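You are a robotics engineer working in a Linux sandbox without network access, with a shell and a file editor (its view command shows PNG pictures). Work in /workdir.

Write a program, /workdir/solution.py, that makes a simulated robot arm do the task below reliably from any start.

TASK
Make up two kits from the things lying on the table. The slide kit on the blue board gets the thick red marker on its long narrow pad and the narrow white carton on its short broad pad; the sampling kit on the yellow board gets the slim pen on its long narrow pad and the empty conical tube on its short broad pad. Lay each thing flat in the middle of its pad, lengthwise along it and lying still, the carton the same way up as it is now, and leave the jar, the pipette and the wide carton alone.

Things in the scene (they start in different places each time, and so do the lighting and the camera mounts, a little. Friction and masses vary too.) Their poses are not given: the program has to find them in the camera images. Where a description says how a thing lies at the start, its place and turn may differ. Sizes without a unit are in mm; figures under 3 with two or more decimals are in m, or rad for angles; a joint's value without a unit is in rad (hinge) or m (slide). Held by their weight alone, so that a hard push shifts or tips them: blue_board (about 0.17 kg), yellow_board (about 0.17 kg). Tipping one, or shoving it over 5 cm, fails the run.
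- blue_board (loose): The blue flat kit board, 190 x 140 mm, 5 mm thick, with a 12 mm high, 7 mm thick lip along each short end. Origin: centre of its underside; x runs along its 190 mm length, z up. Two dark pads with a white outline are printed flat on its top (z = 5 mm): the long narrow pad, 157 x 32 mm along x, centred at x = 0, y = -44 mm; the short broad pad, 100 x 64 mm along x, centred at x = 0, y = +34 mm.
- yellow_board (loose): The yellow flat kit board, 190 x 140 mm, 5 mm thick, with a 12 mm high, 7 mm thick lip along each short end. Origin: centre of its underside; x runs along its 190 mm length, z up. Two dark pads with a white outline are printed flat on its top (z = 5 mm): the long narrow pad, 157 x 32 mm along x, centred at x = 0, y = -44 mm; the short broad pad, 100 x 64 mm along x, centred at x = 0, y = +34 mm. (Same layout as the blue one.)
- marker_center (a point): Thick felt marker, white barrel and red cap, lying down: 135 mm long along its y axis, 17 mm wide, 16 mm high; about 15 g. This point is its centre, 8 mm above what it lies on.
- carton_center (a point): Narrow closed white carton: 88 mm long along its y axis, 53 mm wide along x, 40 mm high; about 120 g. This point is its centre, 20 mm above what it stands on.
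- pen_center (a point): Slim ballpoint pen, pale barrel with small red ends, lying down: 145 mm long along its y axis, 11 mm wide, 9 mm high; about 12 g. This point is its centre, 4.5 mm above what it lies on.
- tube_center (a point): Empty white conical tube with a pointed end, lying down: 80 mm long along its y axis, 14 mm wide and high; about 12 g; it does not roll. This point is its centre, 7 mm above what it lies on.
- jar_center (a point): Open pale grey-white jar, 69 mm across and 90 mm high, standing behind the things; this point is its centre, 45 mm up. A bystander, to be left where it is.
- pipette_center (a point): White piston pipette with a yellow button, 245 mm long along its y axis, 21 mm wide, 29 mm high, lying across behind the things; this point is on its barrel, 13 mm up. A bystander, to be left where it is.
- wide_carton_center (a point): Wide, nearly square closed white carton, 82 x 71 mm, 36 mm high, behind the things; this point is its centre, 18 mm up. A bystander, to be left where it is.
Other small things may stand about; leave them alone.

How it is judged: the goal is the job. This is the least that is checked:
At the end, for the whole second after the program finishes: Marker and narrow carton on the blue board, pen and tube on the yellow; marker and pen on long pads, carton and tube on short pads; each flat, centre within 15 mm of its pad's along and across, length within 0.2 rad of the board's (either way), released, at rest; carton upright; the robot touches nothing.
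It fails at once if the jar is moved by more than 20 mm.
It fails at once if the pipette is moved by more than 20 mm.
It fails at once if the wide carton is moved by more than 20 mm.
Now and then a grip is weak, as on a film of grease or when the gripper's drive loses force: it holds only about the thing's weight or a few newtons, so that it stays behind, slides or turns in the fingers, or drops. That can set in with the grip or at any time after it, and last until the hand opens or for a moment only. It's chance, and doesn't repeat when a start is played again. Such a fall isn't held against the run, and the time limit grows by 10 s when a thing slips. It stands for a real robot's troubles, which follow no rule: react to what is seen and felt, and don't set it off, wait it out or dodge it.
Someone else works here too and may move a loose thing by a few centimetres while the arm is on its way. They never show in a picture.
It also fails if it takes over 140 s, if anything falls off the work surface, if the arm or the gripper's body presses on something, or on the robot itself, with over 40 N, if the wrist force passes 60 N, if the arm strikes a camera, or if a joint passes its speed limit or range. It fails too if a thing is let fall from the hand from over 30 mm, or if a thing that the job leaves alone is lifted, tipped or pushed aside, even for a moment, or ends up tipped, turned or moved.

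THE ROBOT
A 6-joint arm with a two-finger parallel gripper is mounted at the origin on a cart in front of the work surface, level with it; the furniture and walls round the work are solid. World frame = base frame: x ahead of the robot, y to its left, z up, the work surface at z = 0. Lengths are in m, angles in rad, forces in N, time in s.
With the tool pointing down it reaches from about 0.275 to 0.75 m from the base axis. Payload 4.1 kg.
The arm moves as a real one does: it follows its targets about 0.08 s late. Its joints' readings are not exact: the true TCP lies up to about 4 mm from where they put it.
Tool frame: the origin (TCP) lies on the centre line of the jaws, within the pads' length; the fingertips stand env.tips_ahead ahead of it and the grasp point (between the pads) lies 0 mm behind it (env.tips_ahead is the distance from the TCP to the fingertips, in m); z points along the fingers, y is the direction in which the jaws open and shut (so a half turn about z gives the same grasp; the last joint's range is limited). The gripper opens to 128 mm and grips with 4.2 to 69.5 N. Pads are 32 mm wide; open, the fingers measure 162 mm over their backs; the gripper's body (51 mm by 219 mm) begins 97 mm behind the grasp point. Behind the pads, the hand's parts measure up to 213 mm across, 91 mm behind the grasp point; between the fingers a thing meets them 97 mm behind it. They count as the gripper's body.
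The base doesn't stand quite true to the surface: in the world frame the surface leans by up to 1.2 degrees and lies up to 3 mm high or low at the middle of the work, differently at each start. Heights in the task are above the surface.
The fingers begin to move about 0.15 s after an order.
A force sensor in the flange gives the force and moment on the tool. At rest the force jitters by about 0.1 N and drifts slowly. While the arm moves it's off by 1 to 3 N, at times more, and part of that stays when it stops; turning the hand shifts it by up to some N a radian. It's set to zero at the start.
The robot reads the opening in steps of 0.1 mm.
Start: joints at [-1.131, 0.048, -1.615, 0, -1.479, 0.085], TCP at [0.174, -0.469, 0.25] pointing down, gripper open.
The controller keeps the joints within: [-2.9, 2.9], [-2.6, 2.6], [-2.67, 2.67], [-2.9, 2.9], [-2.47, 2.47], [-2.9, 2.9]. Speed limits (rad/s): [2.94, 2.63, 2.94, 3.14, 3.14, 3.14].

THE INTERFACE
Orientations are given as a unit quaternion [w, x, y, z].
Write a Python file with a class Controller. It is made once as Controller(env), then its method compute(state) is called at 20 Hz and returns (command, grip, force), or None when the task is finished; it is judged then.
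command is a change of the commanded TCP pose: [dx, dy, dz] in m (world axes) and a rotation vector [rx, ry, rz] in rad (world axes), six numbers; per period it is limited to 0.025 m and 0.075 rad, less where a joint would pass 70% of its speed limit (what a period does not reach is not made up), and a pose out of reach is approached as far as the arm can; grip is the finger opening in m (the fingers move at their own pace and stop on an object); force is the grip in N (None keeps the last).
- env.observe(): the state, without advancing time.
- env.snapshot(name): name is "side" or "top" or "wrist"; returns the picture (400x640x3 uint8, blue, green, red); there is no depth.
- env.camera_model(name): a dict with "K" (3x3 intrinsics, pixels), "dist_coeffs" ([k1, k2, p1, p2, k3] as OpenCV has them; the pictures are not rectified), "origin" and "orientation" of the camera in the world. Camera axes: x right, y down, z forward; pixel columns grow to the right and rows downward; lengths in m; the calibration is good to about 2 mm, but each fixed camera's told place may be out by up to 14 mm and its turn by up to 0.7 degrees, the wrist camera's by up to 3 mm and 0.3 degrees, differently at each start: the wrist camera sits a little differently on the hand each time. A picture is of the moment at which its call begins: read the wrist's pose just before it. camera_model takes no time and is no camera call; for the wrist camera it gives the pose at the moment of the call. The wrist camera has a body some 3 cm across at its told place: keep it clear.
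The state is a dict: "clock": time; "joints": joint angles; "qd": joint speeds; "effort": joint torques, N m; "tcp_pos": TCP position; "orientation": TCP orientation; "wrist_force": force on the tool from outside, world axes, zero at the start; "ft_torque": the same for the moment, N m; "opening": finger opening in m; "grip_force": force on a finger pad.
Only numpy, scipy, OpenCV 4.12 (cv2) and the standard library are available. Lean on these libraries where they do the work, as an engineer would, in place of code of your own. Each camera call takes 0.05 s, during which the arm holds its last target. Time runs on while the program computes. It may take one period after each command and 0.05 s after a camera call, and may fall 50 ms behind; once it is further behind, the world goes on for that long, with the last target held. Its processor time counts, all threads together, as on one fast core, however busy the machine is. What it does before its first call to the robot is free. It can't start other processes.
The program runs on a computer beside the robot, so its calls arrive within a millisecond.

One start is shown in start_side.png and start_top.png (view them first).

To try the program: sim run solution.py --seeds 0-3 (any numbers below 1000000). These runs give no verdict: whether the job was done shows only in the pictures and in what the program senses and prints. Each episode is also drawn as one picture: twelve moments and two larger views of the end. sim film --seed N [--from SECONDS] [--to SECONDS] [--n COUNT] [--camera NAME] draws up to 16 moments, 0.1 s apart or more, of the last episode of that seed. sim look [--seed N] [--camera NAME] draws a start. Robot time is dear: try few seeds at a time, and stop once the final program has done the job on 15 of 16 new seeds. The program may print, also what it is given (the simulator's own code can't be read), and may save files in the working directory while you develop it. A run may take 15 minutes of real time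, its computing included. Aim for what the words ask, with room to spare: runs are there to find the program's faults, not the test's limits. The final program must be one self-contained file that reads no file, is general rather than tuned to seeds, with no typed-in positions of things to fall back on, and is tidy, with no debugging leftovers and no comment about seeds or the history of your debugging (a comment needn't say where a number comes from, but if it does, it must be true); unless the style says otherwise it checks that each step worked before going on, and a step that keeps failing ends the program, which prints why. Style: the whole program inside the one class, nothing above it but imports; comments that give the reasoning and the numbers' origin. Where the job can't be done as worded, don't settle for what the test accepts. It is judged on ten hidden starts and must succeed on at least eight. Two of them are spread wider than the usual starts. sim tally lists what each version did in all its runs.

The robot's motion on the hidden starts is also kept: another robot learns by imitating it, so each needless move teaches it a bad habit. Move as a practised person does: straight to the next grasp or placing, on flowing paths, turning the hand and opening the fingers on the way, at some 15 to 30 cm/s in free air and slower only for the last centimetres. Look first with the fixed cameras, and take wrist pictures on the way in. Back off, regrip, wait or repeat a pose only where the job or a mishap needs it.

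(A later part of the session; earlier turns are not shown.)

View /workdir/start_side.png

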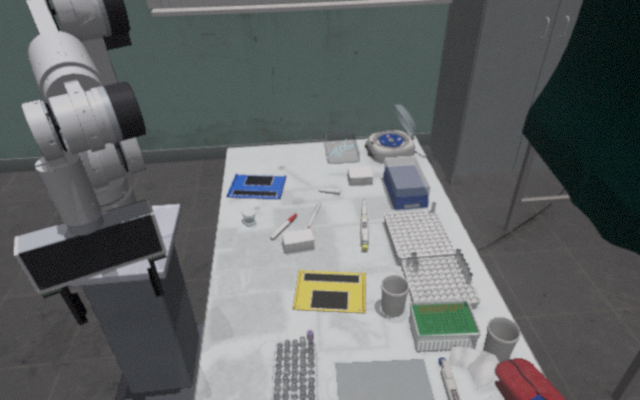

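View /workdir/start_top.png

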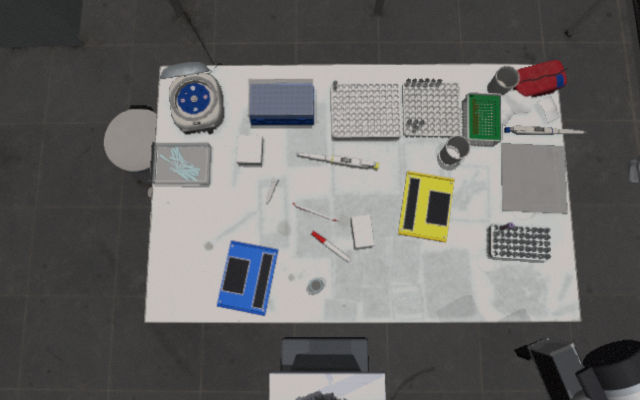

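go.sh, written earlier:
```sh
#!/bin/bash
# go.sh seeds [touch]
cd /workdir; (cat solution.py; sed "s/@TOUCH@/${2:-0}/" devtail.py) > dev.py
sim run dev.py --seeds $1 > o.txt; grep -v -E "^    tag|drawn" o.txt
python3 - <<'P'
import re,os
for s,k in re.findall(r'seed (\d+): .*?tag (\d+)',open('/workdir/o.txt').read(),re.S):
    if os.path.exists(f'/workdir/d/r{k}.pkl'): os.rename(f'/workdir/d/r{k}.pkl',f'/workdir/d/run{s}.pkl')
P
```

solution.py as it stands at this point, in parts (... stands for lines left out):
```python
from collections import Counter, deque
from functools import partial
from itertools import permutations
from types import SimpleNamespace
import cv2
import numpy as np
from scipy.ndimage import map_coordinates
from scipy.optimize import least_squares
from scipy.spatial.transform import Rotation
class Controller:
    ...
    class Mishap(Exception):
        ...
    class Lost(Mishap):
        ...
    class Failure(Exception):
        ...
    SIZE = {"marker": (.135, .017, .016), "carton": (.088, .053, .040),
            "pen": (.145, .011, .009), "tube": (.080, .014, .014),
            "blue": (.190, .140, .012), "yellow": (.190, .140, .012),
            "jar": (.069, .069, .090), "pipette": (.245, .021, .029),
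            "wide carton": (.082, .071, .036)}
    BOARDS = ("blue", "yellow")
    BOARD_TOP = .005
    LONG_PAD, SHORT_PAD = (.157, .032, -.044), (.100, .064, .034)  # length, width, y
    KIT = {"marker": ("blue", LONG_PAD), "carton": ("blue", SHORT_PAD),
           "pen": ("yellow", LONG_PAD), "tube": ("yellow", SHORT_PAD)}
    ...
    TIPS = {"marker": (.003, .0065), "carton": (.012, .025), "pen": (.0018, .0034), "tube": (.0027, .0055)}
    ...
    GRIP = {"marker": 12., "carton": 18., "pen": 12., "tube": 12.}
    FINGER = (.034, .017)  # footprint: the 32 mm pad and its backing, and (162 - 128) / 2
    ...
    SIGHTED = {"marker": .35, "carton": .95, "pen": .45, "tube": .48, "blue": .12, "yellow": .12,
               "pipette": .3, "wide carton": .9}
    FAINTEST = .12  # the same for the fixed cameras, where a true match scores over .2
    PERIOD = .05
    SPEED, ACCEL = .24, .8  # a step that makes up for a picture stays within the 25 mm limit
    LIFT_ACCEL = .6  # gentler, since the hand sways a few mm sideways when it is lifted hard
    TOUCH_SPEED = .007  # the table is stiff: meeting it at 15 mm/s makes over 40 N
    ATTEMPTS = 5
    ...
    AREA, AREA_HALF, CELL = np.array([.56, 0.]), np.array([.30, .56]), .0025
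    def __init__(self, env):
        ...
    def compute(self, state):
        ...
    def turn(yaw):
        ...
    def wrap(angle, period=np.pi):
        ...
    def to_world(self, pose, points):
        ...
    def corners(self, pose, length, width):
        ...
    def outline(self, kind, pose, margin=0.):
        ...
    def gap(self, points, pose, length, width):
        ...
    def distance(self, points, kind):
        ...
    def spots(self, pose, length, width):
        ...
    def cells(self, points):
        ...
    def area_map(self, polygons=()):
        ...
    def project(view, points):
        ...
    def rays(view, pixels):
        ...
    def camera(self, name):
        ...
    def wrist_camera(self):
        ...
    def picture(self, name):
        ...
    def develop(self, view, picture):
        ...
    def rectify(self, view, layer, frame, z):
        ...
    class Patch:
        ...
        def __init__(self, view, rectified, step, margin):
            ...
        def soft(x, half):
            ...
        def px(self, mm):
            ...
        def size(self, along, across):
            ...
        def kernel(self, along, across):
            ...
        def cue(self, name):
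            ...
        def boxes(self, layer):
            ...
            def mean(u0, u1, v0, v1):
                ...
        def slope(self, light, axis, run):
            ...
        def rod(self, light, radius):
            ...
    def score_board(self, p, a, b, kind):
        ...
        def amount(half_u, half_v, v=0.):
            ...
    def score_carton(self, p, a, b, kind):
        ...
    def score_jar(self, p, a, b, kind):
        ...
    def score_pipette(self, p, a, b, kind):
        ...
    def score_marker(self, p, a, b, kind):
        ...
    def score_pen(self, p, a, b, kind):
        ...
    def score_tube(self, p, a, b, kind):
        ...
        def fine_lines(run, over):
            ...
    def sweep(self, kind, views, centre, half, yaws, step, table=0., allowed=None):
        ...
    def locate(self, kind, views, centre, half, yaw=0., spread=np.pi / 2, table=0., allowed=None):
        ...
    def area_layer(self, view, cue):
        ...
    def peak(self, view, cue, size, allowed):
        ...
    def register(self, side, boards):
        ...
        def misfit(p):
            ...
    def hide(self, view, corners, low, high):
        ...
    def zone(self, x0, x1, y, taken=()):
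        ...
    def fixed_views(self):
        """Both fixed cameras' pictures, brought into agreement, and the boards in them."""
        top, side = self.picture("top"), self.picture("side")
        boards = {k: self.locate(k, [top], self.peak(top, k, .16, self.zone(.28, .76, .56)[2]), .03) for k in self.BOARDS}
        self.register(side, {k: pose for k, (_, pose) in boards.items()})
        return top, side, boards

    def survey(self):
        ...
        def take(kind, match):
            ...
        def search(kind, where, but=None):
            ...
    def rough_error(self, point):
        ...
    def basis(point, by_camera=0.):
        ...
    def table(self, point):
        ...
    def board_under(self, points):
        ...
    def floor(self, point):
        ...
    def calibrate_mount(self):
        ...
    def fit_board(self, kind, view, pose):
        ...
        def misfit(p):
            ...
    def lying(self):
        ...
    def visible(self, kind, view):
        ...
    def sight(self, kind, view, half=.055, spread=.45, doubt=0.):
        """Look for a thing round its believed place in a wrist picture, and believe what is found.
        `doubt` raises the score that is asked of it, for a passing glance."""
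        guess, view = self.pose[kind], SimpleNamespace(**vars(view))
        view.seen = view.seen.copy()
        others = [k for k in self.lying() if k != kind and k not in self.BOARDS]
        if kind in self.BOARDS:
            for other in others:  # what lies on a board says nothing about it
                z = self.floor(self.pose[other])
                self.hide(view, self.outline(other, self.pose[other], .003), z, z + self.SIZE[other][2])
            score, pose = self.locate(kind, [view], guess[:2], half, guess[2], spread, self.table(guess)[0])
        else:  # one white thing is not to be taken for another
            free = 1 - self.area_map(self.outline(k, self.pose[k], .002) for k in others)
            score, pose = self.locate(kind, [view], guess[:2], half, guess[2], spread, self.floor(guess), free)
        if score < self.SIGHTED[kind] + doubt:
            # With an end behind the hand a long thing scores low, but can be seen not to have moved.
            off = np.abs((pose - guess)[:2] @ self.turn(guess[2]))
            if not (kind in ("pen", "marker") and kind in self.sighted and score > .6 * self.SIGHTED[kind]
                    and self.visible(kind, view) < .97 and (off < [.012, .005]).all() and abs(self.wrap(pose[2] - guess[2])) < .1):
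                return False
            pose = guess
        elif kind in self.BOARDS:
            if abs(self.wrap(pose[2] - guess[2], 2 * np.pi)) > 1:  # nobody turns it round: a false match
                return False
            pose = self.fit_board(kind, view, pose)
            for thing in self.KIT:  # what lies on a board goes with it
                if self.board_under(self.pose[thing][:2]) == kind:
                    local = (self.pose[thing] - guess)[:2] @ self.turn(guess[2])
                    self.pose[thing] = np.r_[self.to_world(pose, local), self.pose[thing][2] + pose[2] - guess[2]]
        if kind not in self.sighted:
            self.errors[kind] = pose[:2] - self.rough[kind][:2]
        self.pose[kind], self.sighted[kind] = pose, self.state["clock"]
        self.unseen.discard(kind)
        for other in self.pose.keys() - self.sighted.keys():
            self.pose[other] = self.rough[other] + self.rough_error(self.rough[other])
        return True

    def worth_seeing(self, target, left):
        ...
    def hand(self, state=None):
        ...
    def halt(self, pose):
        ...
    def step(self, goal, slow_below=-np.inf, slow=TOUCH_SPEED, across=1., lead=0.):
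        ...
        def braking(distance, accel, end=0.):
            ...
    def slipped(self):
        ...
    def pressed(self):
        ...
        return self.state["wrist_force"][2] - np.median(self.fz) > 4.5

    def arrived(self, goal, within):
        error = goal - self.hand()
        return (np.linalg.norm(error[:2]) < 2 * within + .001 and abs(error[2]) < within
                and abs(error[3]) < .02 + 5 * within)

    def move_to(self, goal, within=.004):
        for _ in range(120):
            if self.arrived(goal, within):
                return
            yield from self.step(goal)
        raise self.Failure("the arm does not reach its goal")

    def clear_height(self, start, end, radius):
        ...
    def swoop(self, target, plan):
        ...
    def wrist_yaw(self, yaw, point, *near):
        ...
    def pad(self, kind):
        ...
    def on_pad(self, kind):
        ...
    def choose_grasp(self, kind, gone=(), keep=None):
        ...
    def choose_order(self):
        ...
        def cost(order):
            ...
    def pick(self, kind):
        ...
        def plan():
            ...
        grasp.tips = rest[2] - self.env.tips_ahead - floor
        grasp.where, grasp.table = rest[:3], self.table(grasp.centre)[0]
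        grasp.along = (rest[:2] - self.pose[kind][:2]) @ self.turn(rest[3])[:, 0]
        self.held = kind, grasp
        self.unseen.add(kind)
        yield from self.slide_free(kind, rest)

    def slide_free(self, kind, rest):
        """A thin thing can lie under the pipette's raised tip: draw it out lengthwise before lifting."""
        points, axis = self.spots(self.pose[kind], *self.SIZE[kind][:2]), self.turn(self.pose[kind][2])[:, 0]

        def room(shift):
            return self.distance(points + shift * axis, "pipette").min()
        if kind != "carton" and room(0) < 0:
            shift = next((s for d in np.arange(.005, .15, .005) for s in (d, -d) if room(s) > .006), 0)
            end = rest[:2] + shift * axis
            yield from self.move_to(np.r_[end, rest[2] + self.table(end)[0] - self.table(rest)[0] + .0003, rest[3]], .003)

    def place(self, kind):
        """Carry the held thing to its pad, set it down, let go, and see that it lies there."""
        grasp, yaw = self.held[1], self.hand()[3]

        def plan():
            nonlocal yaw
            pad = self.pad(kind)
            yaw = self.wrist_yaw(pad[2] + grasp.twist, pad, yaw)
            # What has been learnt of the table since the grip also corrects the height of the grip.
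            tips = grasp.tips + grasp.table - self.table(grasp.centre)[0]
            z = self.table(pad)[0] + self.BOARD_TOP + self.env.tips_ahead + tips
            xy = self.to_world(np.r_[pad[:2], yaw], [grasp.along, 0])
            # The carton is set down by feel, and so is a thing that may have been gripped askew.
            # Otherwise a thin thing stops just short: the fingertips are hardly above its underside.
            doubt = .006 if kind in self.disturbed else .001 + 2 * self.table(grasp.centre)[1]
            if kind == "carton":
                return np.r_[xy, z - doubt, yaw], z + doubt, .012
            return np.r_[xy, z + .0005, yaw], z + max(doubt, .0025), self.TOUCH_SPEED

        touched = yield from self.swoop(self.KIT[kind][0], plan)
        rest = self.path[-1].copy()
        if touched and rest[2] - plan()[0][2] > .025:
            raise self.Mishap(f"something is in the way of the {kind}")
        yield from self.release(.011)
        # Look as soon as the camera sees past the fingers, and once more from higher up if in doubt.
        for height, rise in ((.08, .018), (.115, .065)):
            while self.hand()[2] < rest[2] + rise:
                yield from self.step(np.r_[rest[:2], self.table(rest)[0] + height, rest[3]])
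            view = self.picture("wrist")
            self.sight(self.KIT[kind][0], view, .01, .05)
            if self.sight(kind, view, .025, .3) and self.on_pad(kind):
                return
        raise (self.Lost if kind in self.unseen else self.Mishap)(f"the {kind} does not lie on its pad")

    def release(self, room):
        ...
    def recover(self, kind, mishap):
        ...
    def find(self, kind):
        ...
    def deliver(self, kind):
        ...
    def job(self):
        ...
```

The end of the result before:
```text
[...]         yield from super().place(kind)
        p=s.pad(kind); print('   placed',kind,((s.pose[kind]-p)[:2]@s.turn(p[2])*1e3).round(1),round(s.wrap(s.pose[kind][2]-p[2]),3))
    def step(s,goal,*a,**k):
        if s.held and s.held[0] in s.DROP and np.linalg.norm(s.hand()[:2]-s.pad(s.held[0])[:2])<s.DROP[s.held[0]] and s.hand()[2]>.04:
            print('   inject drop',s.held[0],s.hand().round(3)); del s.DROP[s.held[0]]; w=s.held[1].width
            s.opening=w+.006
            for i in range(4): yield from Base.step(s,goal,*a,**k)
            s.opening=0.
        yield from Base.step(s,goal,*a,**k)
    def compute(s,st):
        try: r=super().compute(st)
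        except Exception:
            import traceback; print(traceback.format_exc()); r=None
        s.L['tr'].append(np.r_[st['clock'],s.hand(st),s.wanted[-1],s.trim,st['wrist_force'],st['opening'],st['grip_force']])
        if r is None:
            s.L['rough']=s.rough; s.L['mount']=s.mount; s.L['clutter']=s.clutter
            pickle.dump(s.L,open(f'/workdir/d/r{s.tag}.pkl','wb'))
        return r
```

```bash
cd /workdir && sim look --seed 1 --camera top; sim look --seed 1 --camera side; ls -t pics | head; python3 -c "
import pickle,numpy as np
L=pickle.load(open('d/run1.pkl','rb'))
for k,v in L['rough'].items(): print(k,v.round(3))
for s in L['sights']:
    if s['kind'] in('pen','pipette'): print(round(s['t'],2),s['i'],s['kind'],s['ok'],round(s['score'],2),s['pose'].round(3),s['raw'].round(3))
"
```

```text
picture: /workdir/pics/look_3.png
picture: /workdir/pics/look_4.png
look_4.png
look_3.png
part_1_1.png
film_78_22.png
film_78_1.png
film_76_103.png
film_76_102.png
film_76_101.png
film_76_100.png
film_72_38.png
blue [ 0.427 -0.267  0.276]
yellow [0.45  0.418 3.062]
marker [0.445 0.233 4.607]
jar [ 0.81  -0.356 -1.631]
pen [ 0.658 -0.028 -0.066]
pipette [ 0.698 -0.125 -1.551]
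carton [ 0.689  0.059 -0.104]
wide carton [ 0.75   0.255 -0.286]
tube [ 0.562 -0.182  1.518]
5.16 4 pen True 0.64 [ 0.666 -0.044 -0.05 ] [ 0.666 -0.044 -0.05 ]
27.46 22 pen True 0.65 [ 0.667 -0.046 -0.05 ] [ 0.667 -0.046 -0.05 ]
27.46 22 pipette False 0.44 [ 0.706 -0.143 -1.551] [ 0.71  -0.147 -1.541]
27.81 23 pen True 0.65 [ 0.667 -0.046 -0.05 ] [ 0.667 -0.046 -0.05 ]
34.26 27 pen True 0.94 [ 0.462  0.442 -0.076] [ 0.462  0.442 -0.076]
```

```bash
cd /workdir && python3 -c "
import pickle,numpy as np,cv2
L=pickle.load(open('d/run1.pkl','rb'))
ims=[cv2.resize(L['pics'][i][2],None,fx=1.5,fy=1.5,interpolation=cv2.INTER_CUBIC) for i in (4,22,23)]
cv2.imwrite('a.png',np.vstack(ims))
t=cv2.imread('pics/look_3.png');s=cv2.imread('pics/look_4.png');print(t.shape,s.shape)
cv2.imwrite('b.png',np.vstack([cv2.resize(x,(1600,1000),interpolation=cv2.INTER_CUBIC) for x in (t,s)]))
"
```

View /workdir/a.png

View /workdir/b.png

```text
(400, 640, 3) (400, 640, 3)
```

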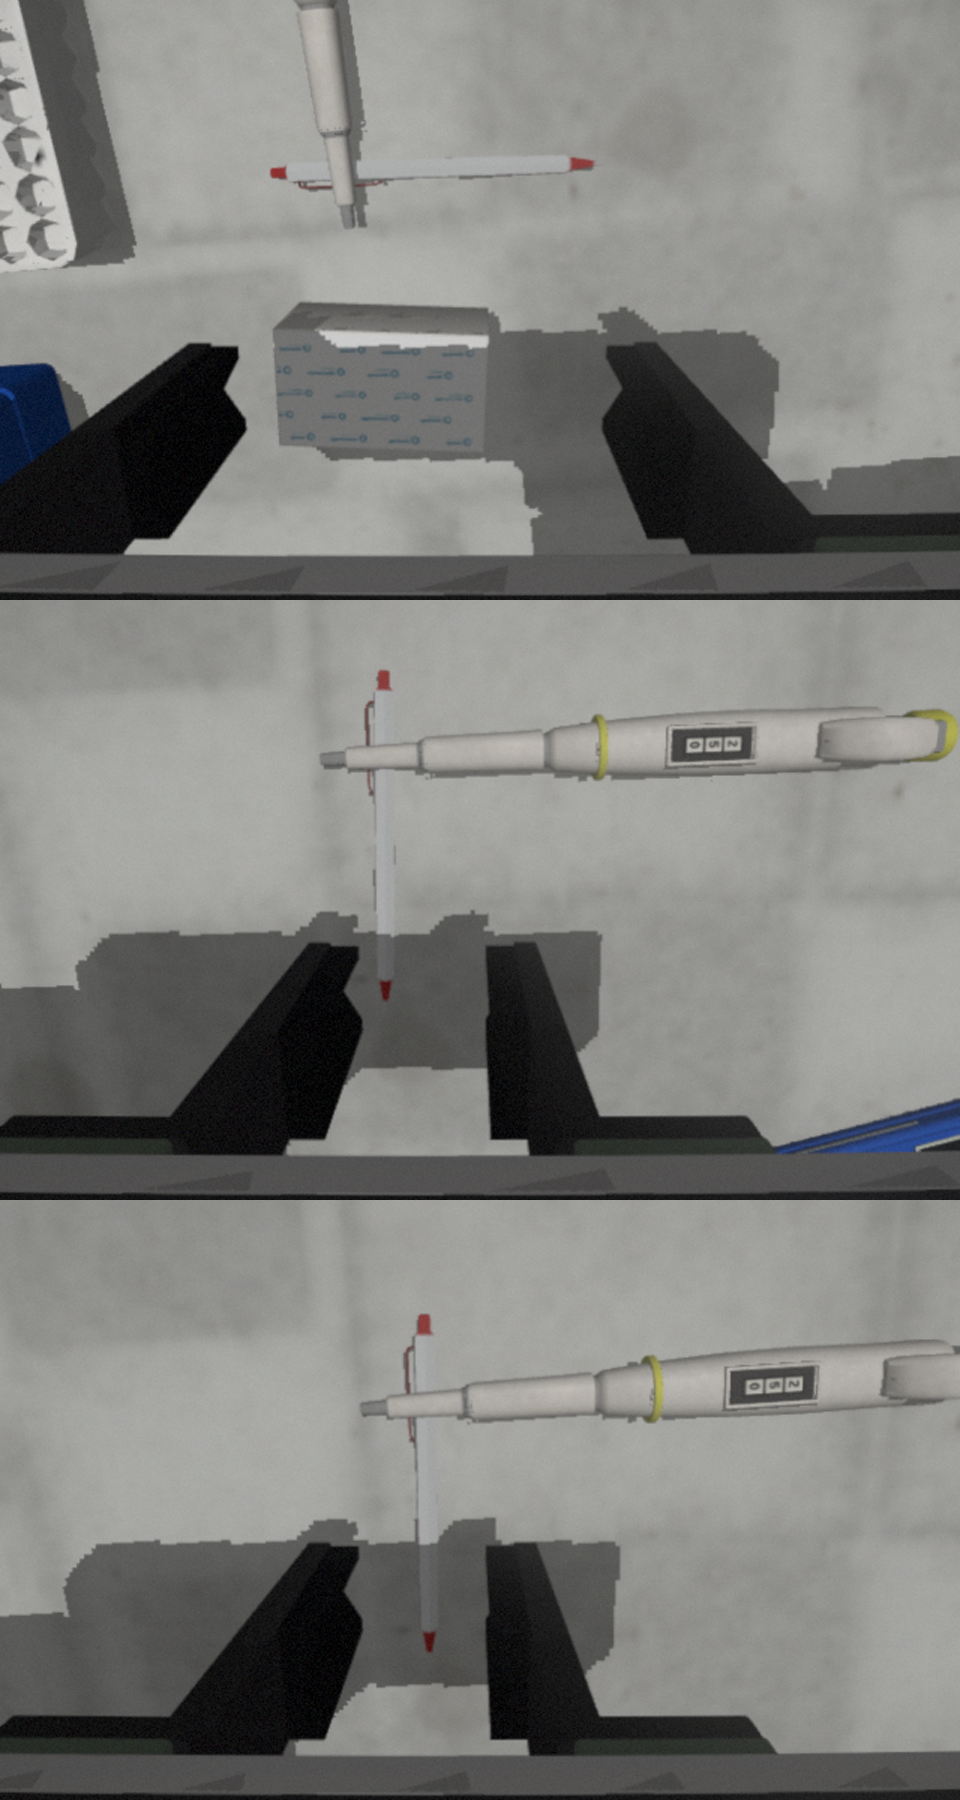

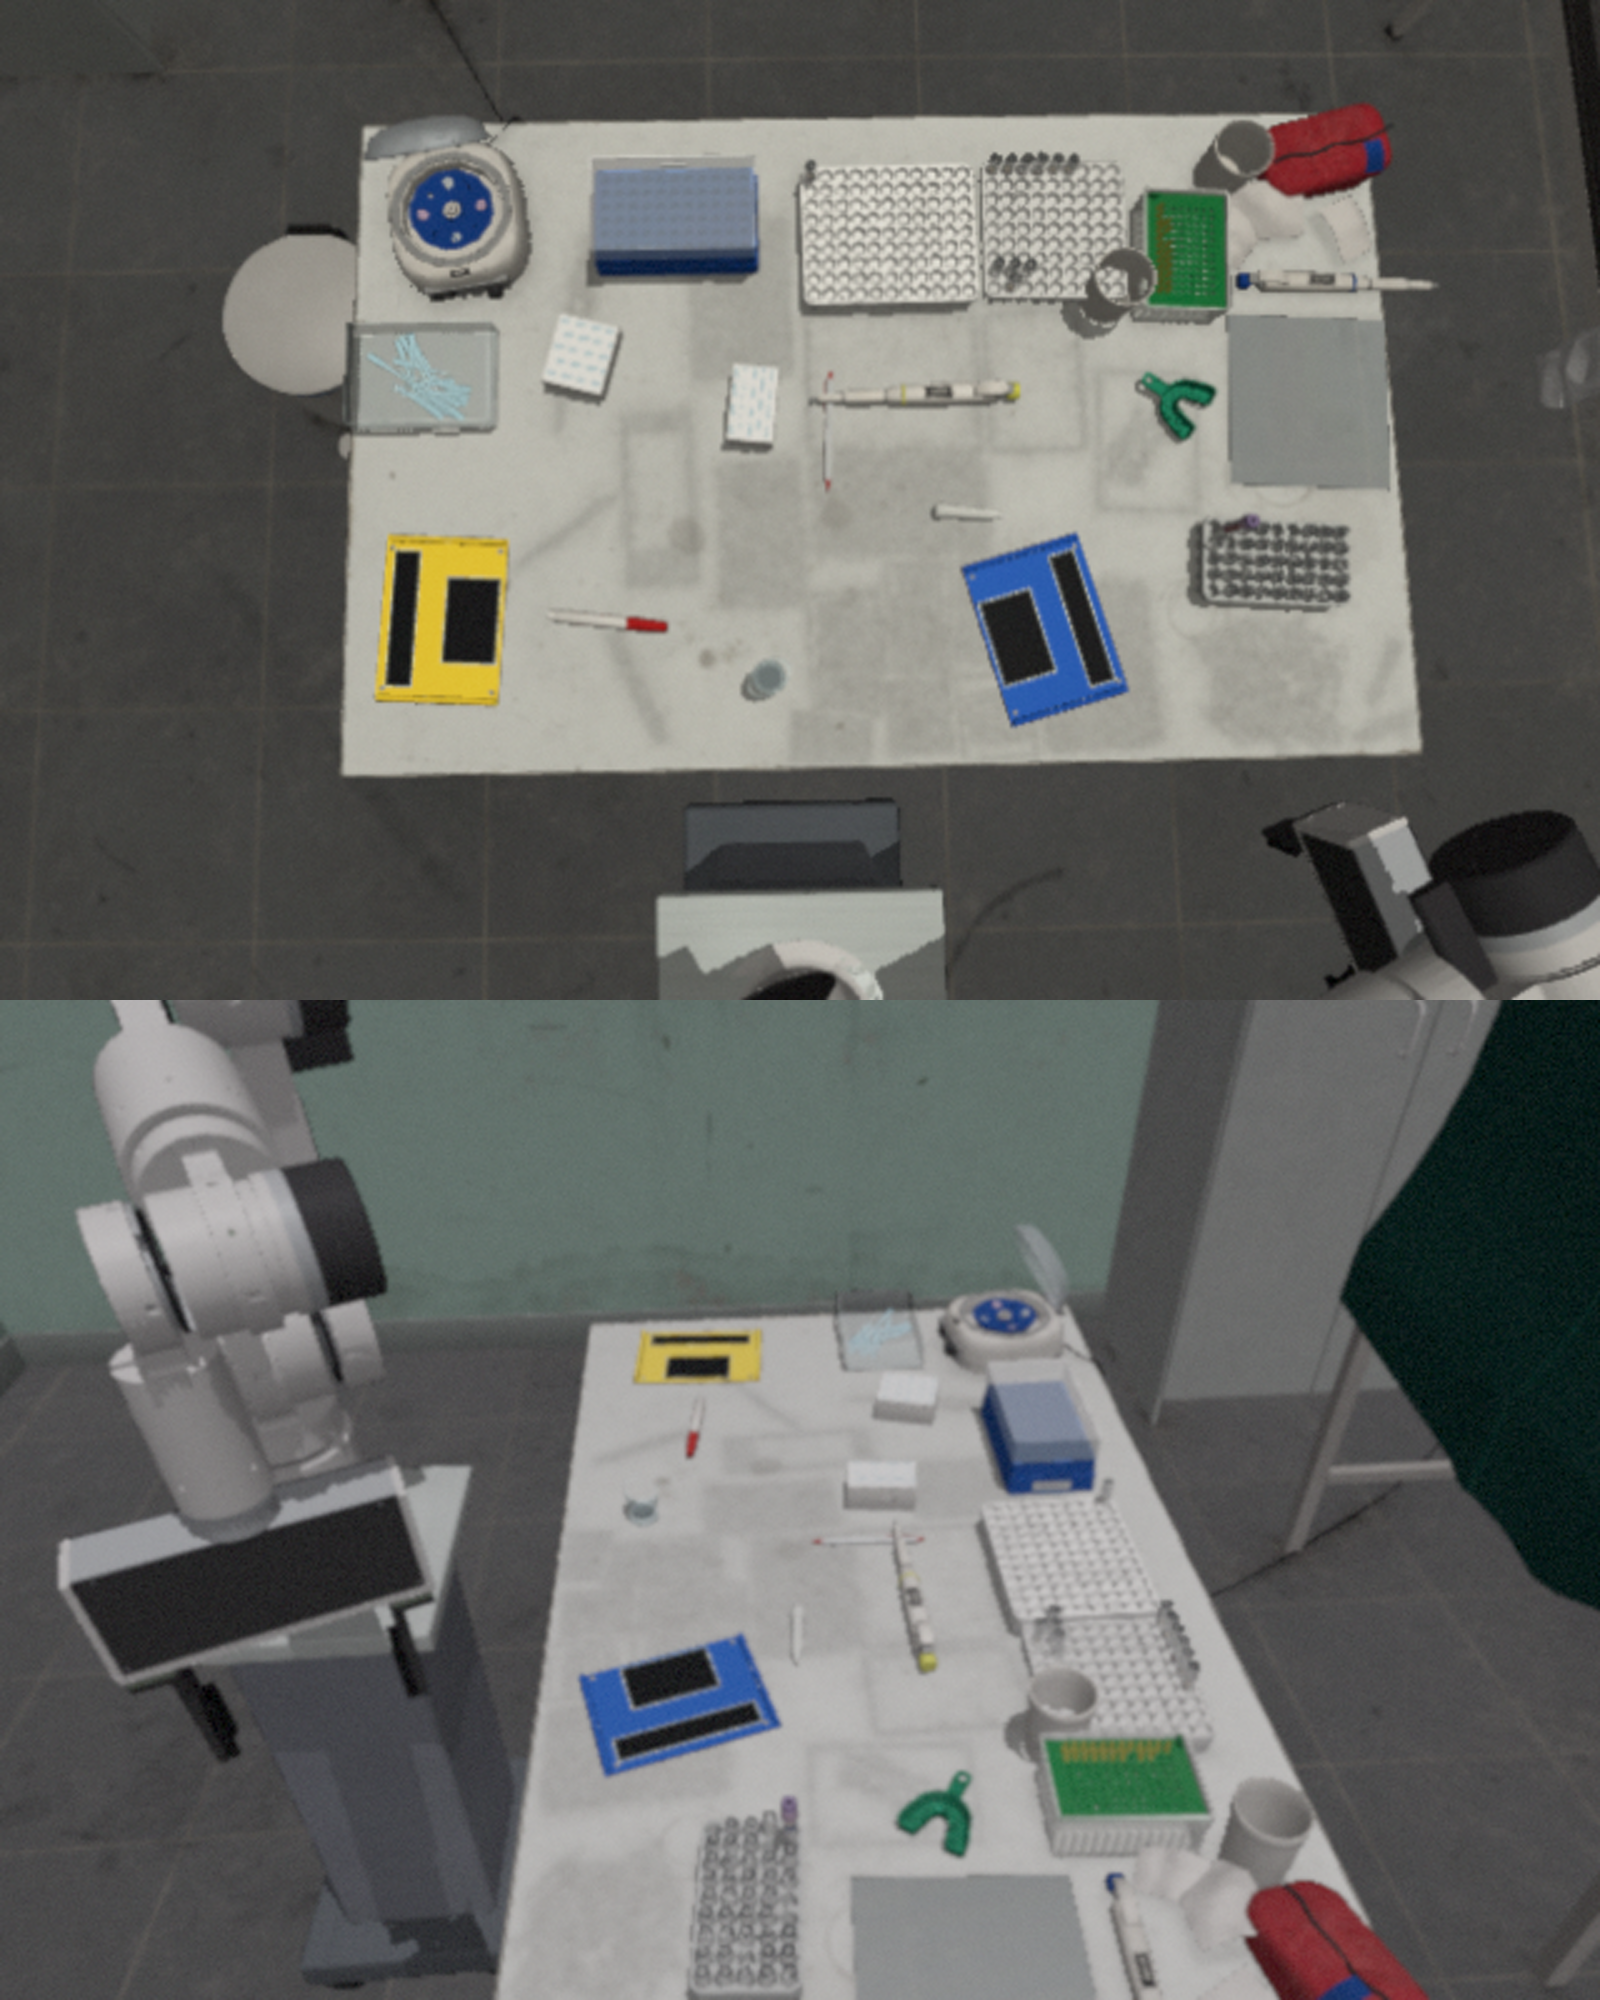

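```bash
cd /workdir && cp solution.py prev.py && cat > e.py <<'E'
from ed import *
between('    def slide_free(self','    def place(self','''    def slide_free(self, kind, rest):
        """A thin thing can lie under the pipette's raised tip, the last 50 mm of it, with hardly
        any play. Before lifting, slide it out slowly, for choice along the pipette's axis:
        rubbing that way cannot swing the pipette round."""
        points, pipette = self.spots(self.pose[kind], *self.SIZE[kind][:2]), self.pose["pipette"]
        tip = np.r_[self.to_world(pipette, [.025 - self.SIZE["pipette"][0] / 2, 0]), pipette[2]]

        def room(shift):
            return self.gap(points + shift, tip, .05, .008).min()
        if kind == "carton" or room(0) > .002:
            return
        ways = np.array([[-1, 0], [0, .3], [0, -.3]]) @ self.turn(pipette[2]).T
        end = rest[:2] + next(d * way for d in np.arange(.005, .3, .005) for way in ways if room(d * way) > .006)
        goal = np.r_[end, rest[2] + self.table(end)[0] - self.table(rest)[0], rest[3]]
        yield from self.move_to(goal, .001, across=.2)

''')
rep('def move_to(self, goal, within=.004):','def move_to(self, goal, within=.004, across=1.):')
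rep('''                return
            yield from self.step(goal)
''','''                return
            yield from self.step(goal, across=across)
''')
rep('''        boards = {k: self.locate(k, [top], self.peak(top, k, .16, self.zone(.28, .76, .56)[2]), .03) for k in self.BOARDS}
''','''        within = self.zone(.28, .76, .56)[2]
        boards = {k: self.locate(k, [top], self.peak(top, k, .16, within), .03) for k in self.BOARDS}
''')
rep('''            if not (kind in ("pen", "marker") and kind in self.sighted and score > .6 * self.SIGHTED[kind]
                    and self.visible(kind, view) < .97 and (off < [.012, .005]).all() and abs(self.wrap(pose[2] - guess[2])) < .1):
''','''            unmoved = (off < [.012, .005]).all() and abs(self.wrap(pose[2] - guess[2])) < .1
            if not (kind in ("pen", "marker") and kind in self.sighted and score > .6 * self.SIGHTED[kind]
                    and self.visible(kind, view) < .97 and unmoved):
''')
save()
E
cat ed.py; python3 e.py; awk 'length>120{print FILENAME": "FNR}' solution.py; grep -n -A3 "def place" solution.py; ./go.sh 1
```

```text
s=open('/workdir/solution.py').read()
def rep(a,b):
    global s
    assert s.count(a)==1,(s.count(a),a); s=s.replace(a,b)
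def between(a,b,new):
    global s
    i=s.index(a); j=s.index(b,i); s=s[:i]+new+s[j:]
def save(): open('/workdir/solution.py','w').write(s)
984:    def place(self, kind):
985-        """Carry the held thing to its pad, set it down, let go, and see that it lies there."""
986-        grasp, yaw = self.held[1], self.hand()[3]
987-
seed 1: ran (36.06 s, 1.56 s of it while the program computed)
  peaks (forces smoothed over 0.04 s; joint_speed as a share of its limit): {'wrist_N': 18.26, 'joint_speed': 0.45}
  printed:
    5.76 at carton touched=False xy=[0.696 0.042] yaw=-1.70 tips-table=13.98 sig=2.75
       grip 88.1 F=17.9 [0.    1.571 0.015] worth 15
    9.81 at blue touched=True xy=[ 0.426 -0.253] yaw=-1.31 tips-table=17.79 sig=0.80
       placed carton [-1.  -0.1] 0.027
    12.61 at tube touched=False xy=[ 0.57  -0.193] yaw=-1.65 tips-table=3.26 sig=1.28
       grip 13.4 F=12.0 [0.008 0.    0.015] worth 19
    17.21 at yellow touched=False xy=[0.45  0.367] yaw=-0.06 tips-table=8.89 sig=0.86
       placed tube [0. 3.] -0.03
    20.56 at marker touched=False xy=[0.455 0.208] yaw=1.45 tips-table=3.61 sig=0.75
       grip 15.5 F=12.0 [0.    0.    0.015] worth 20
    24.96 at blue touched=True xy=[ 0.448 -0.329] yaw=0.27 tips-table=9.01 sig=0.83
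       placed marker [0.3 0.7] 0.0
    28.56 at pen touched=False xy=[ 0.652 -0.045] yaw=-0.05 tips-table=1.14 sig=1.27
       grip 8.9 F=11.9 [-0.015  0.     0.015] worth 19
    33.71 at yellow touched=False xy=[0.447 0.445] yaw=-0.06 tips-table=6.39 sig=0.81
       placed pen [-0.  3.] -0.017
    Both kits are made up.
1 run
```

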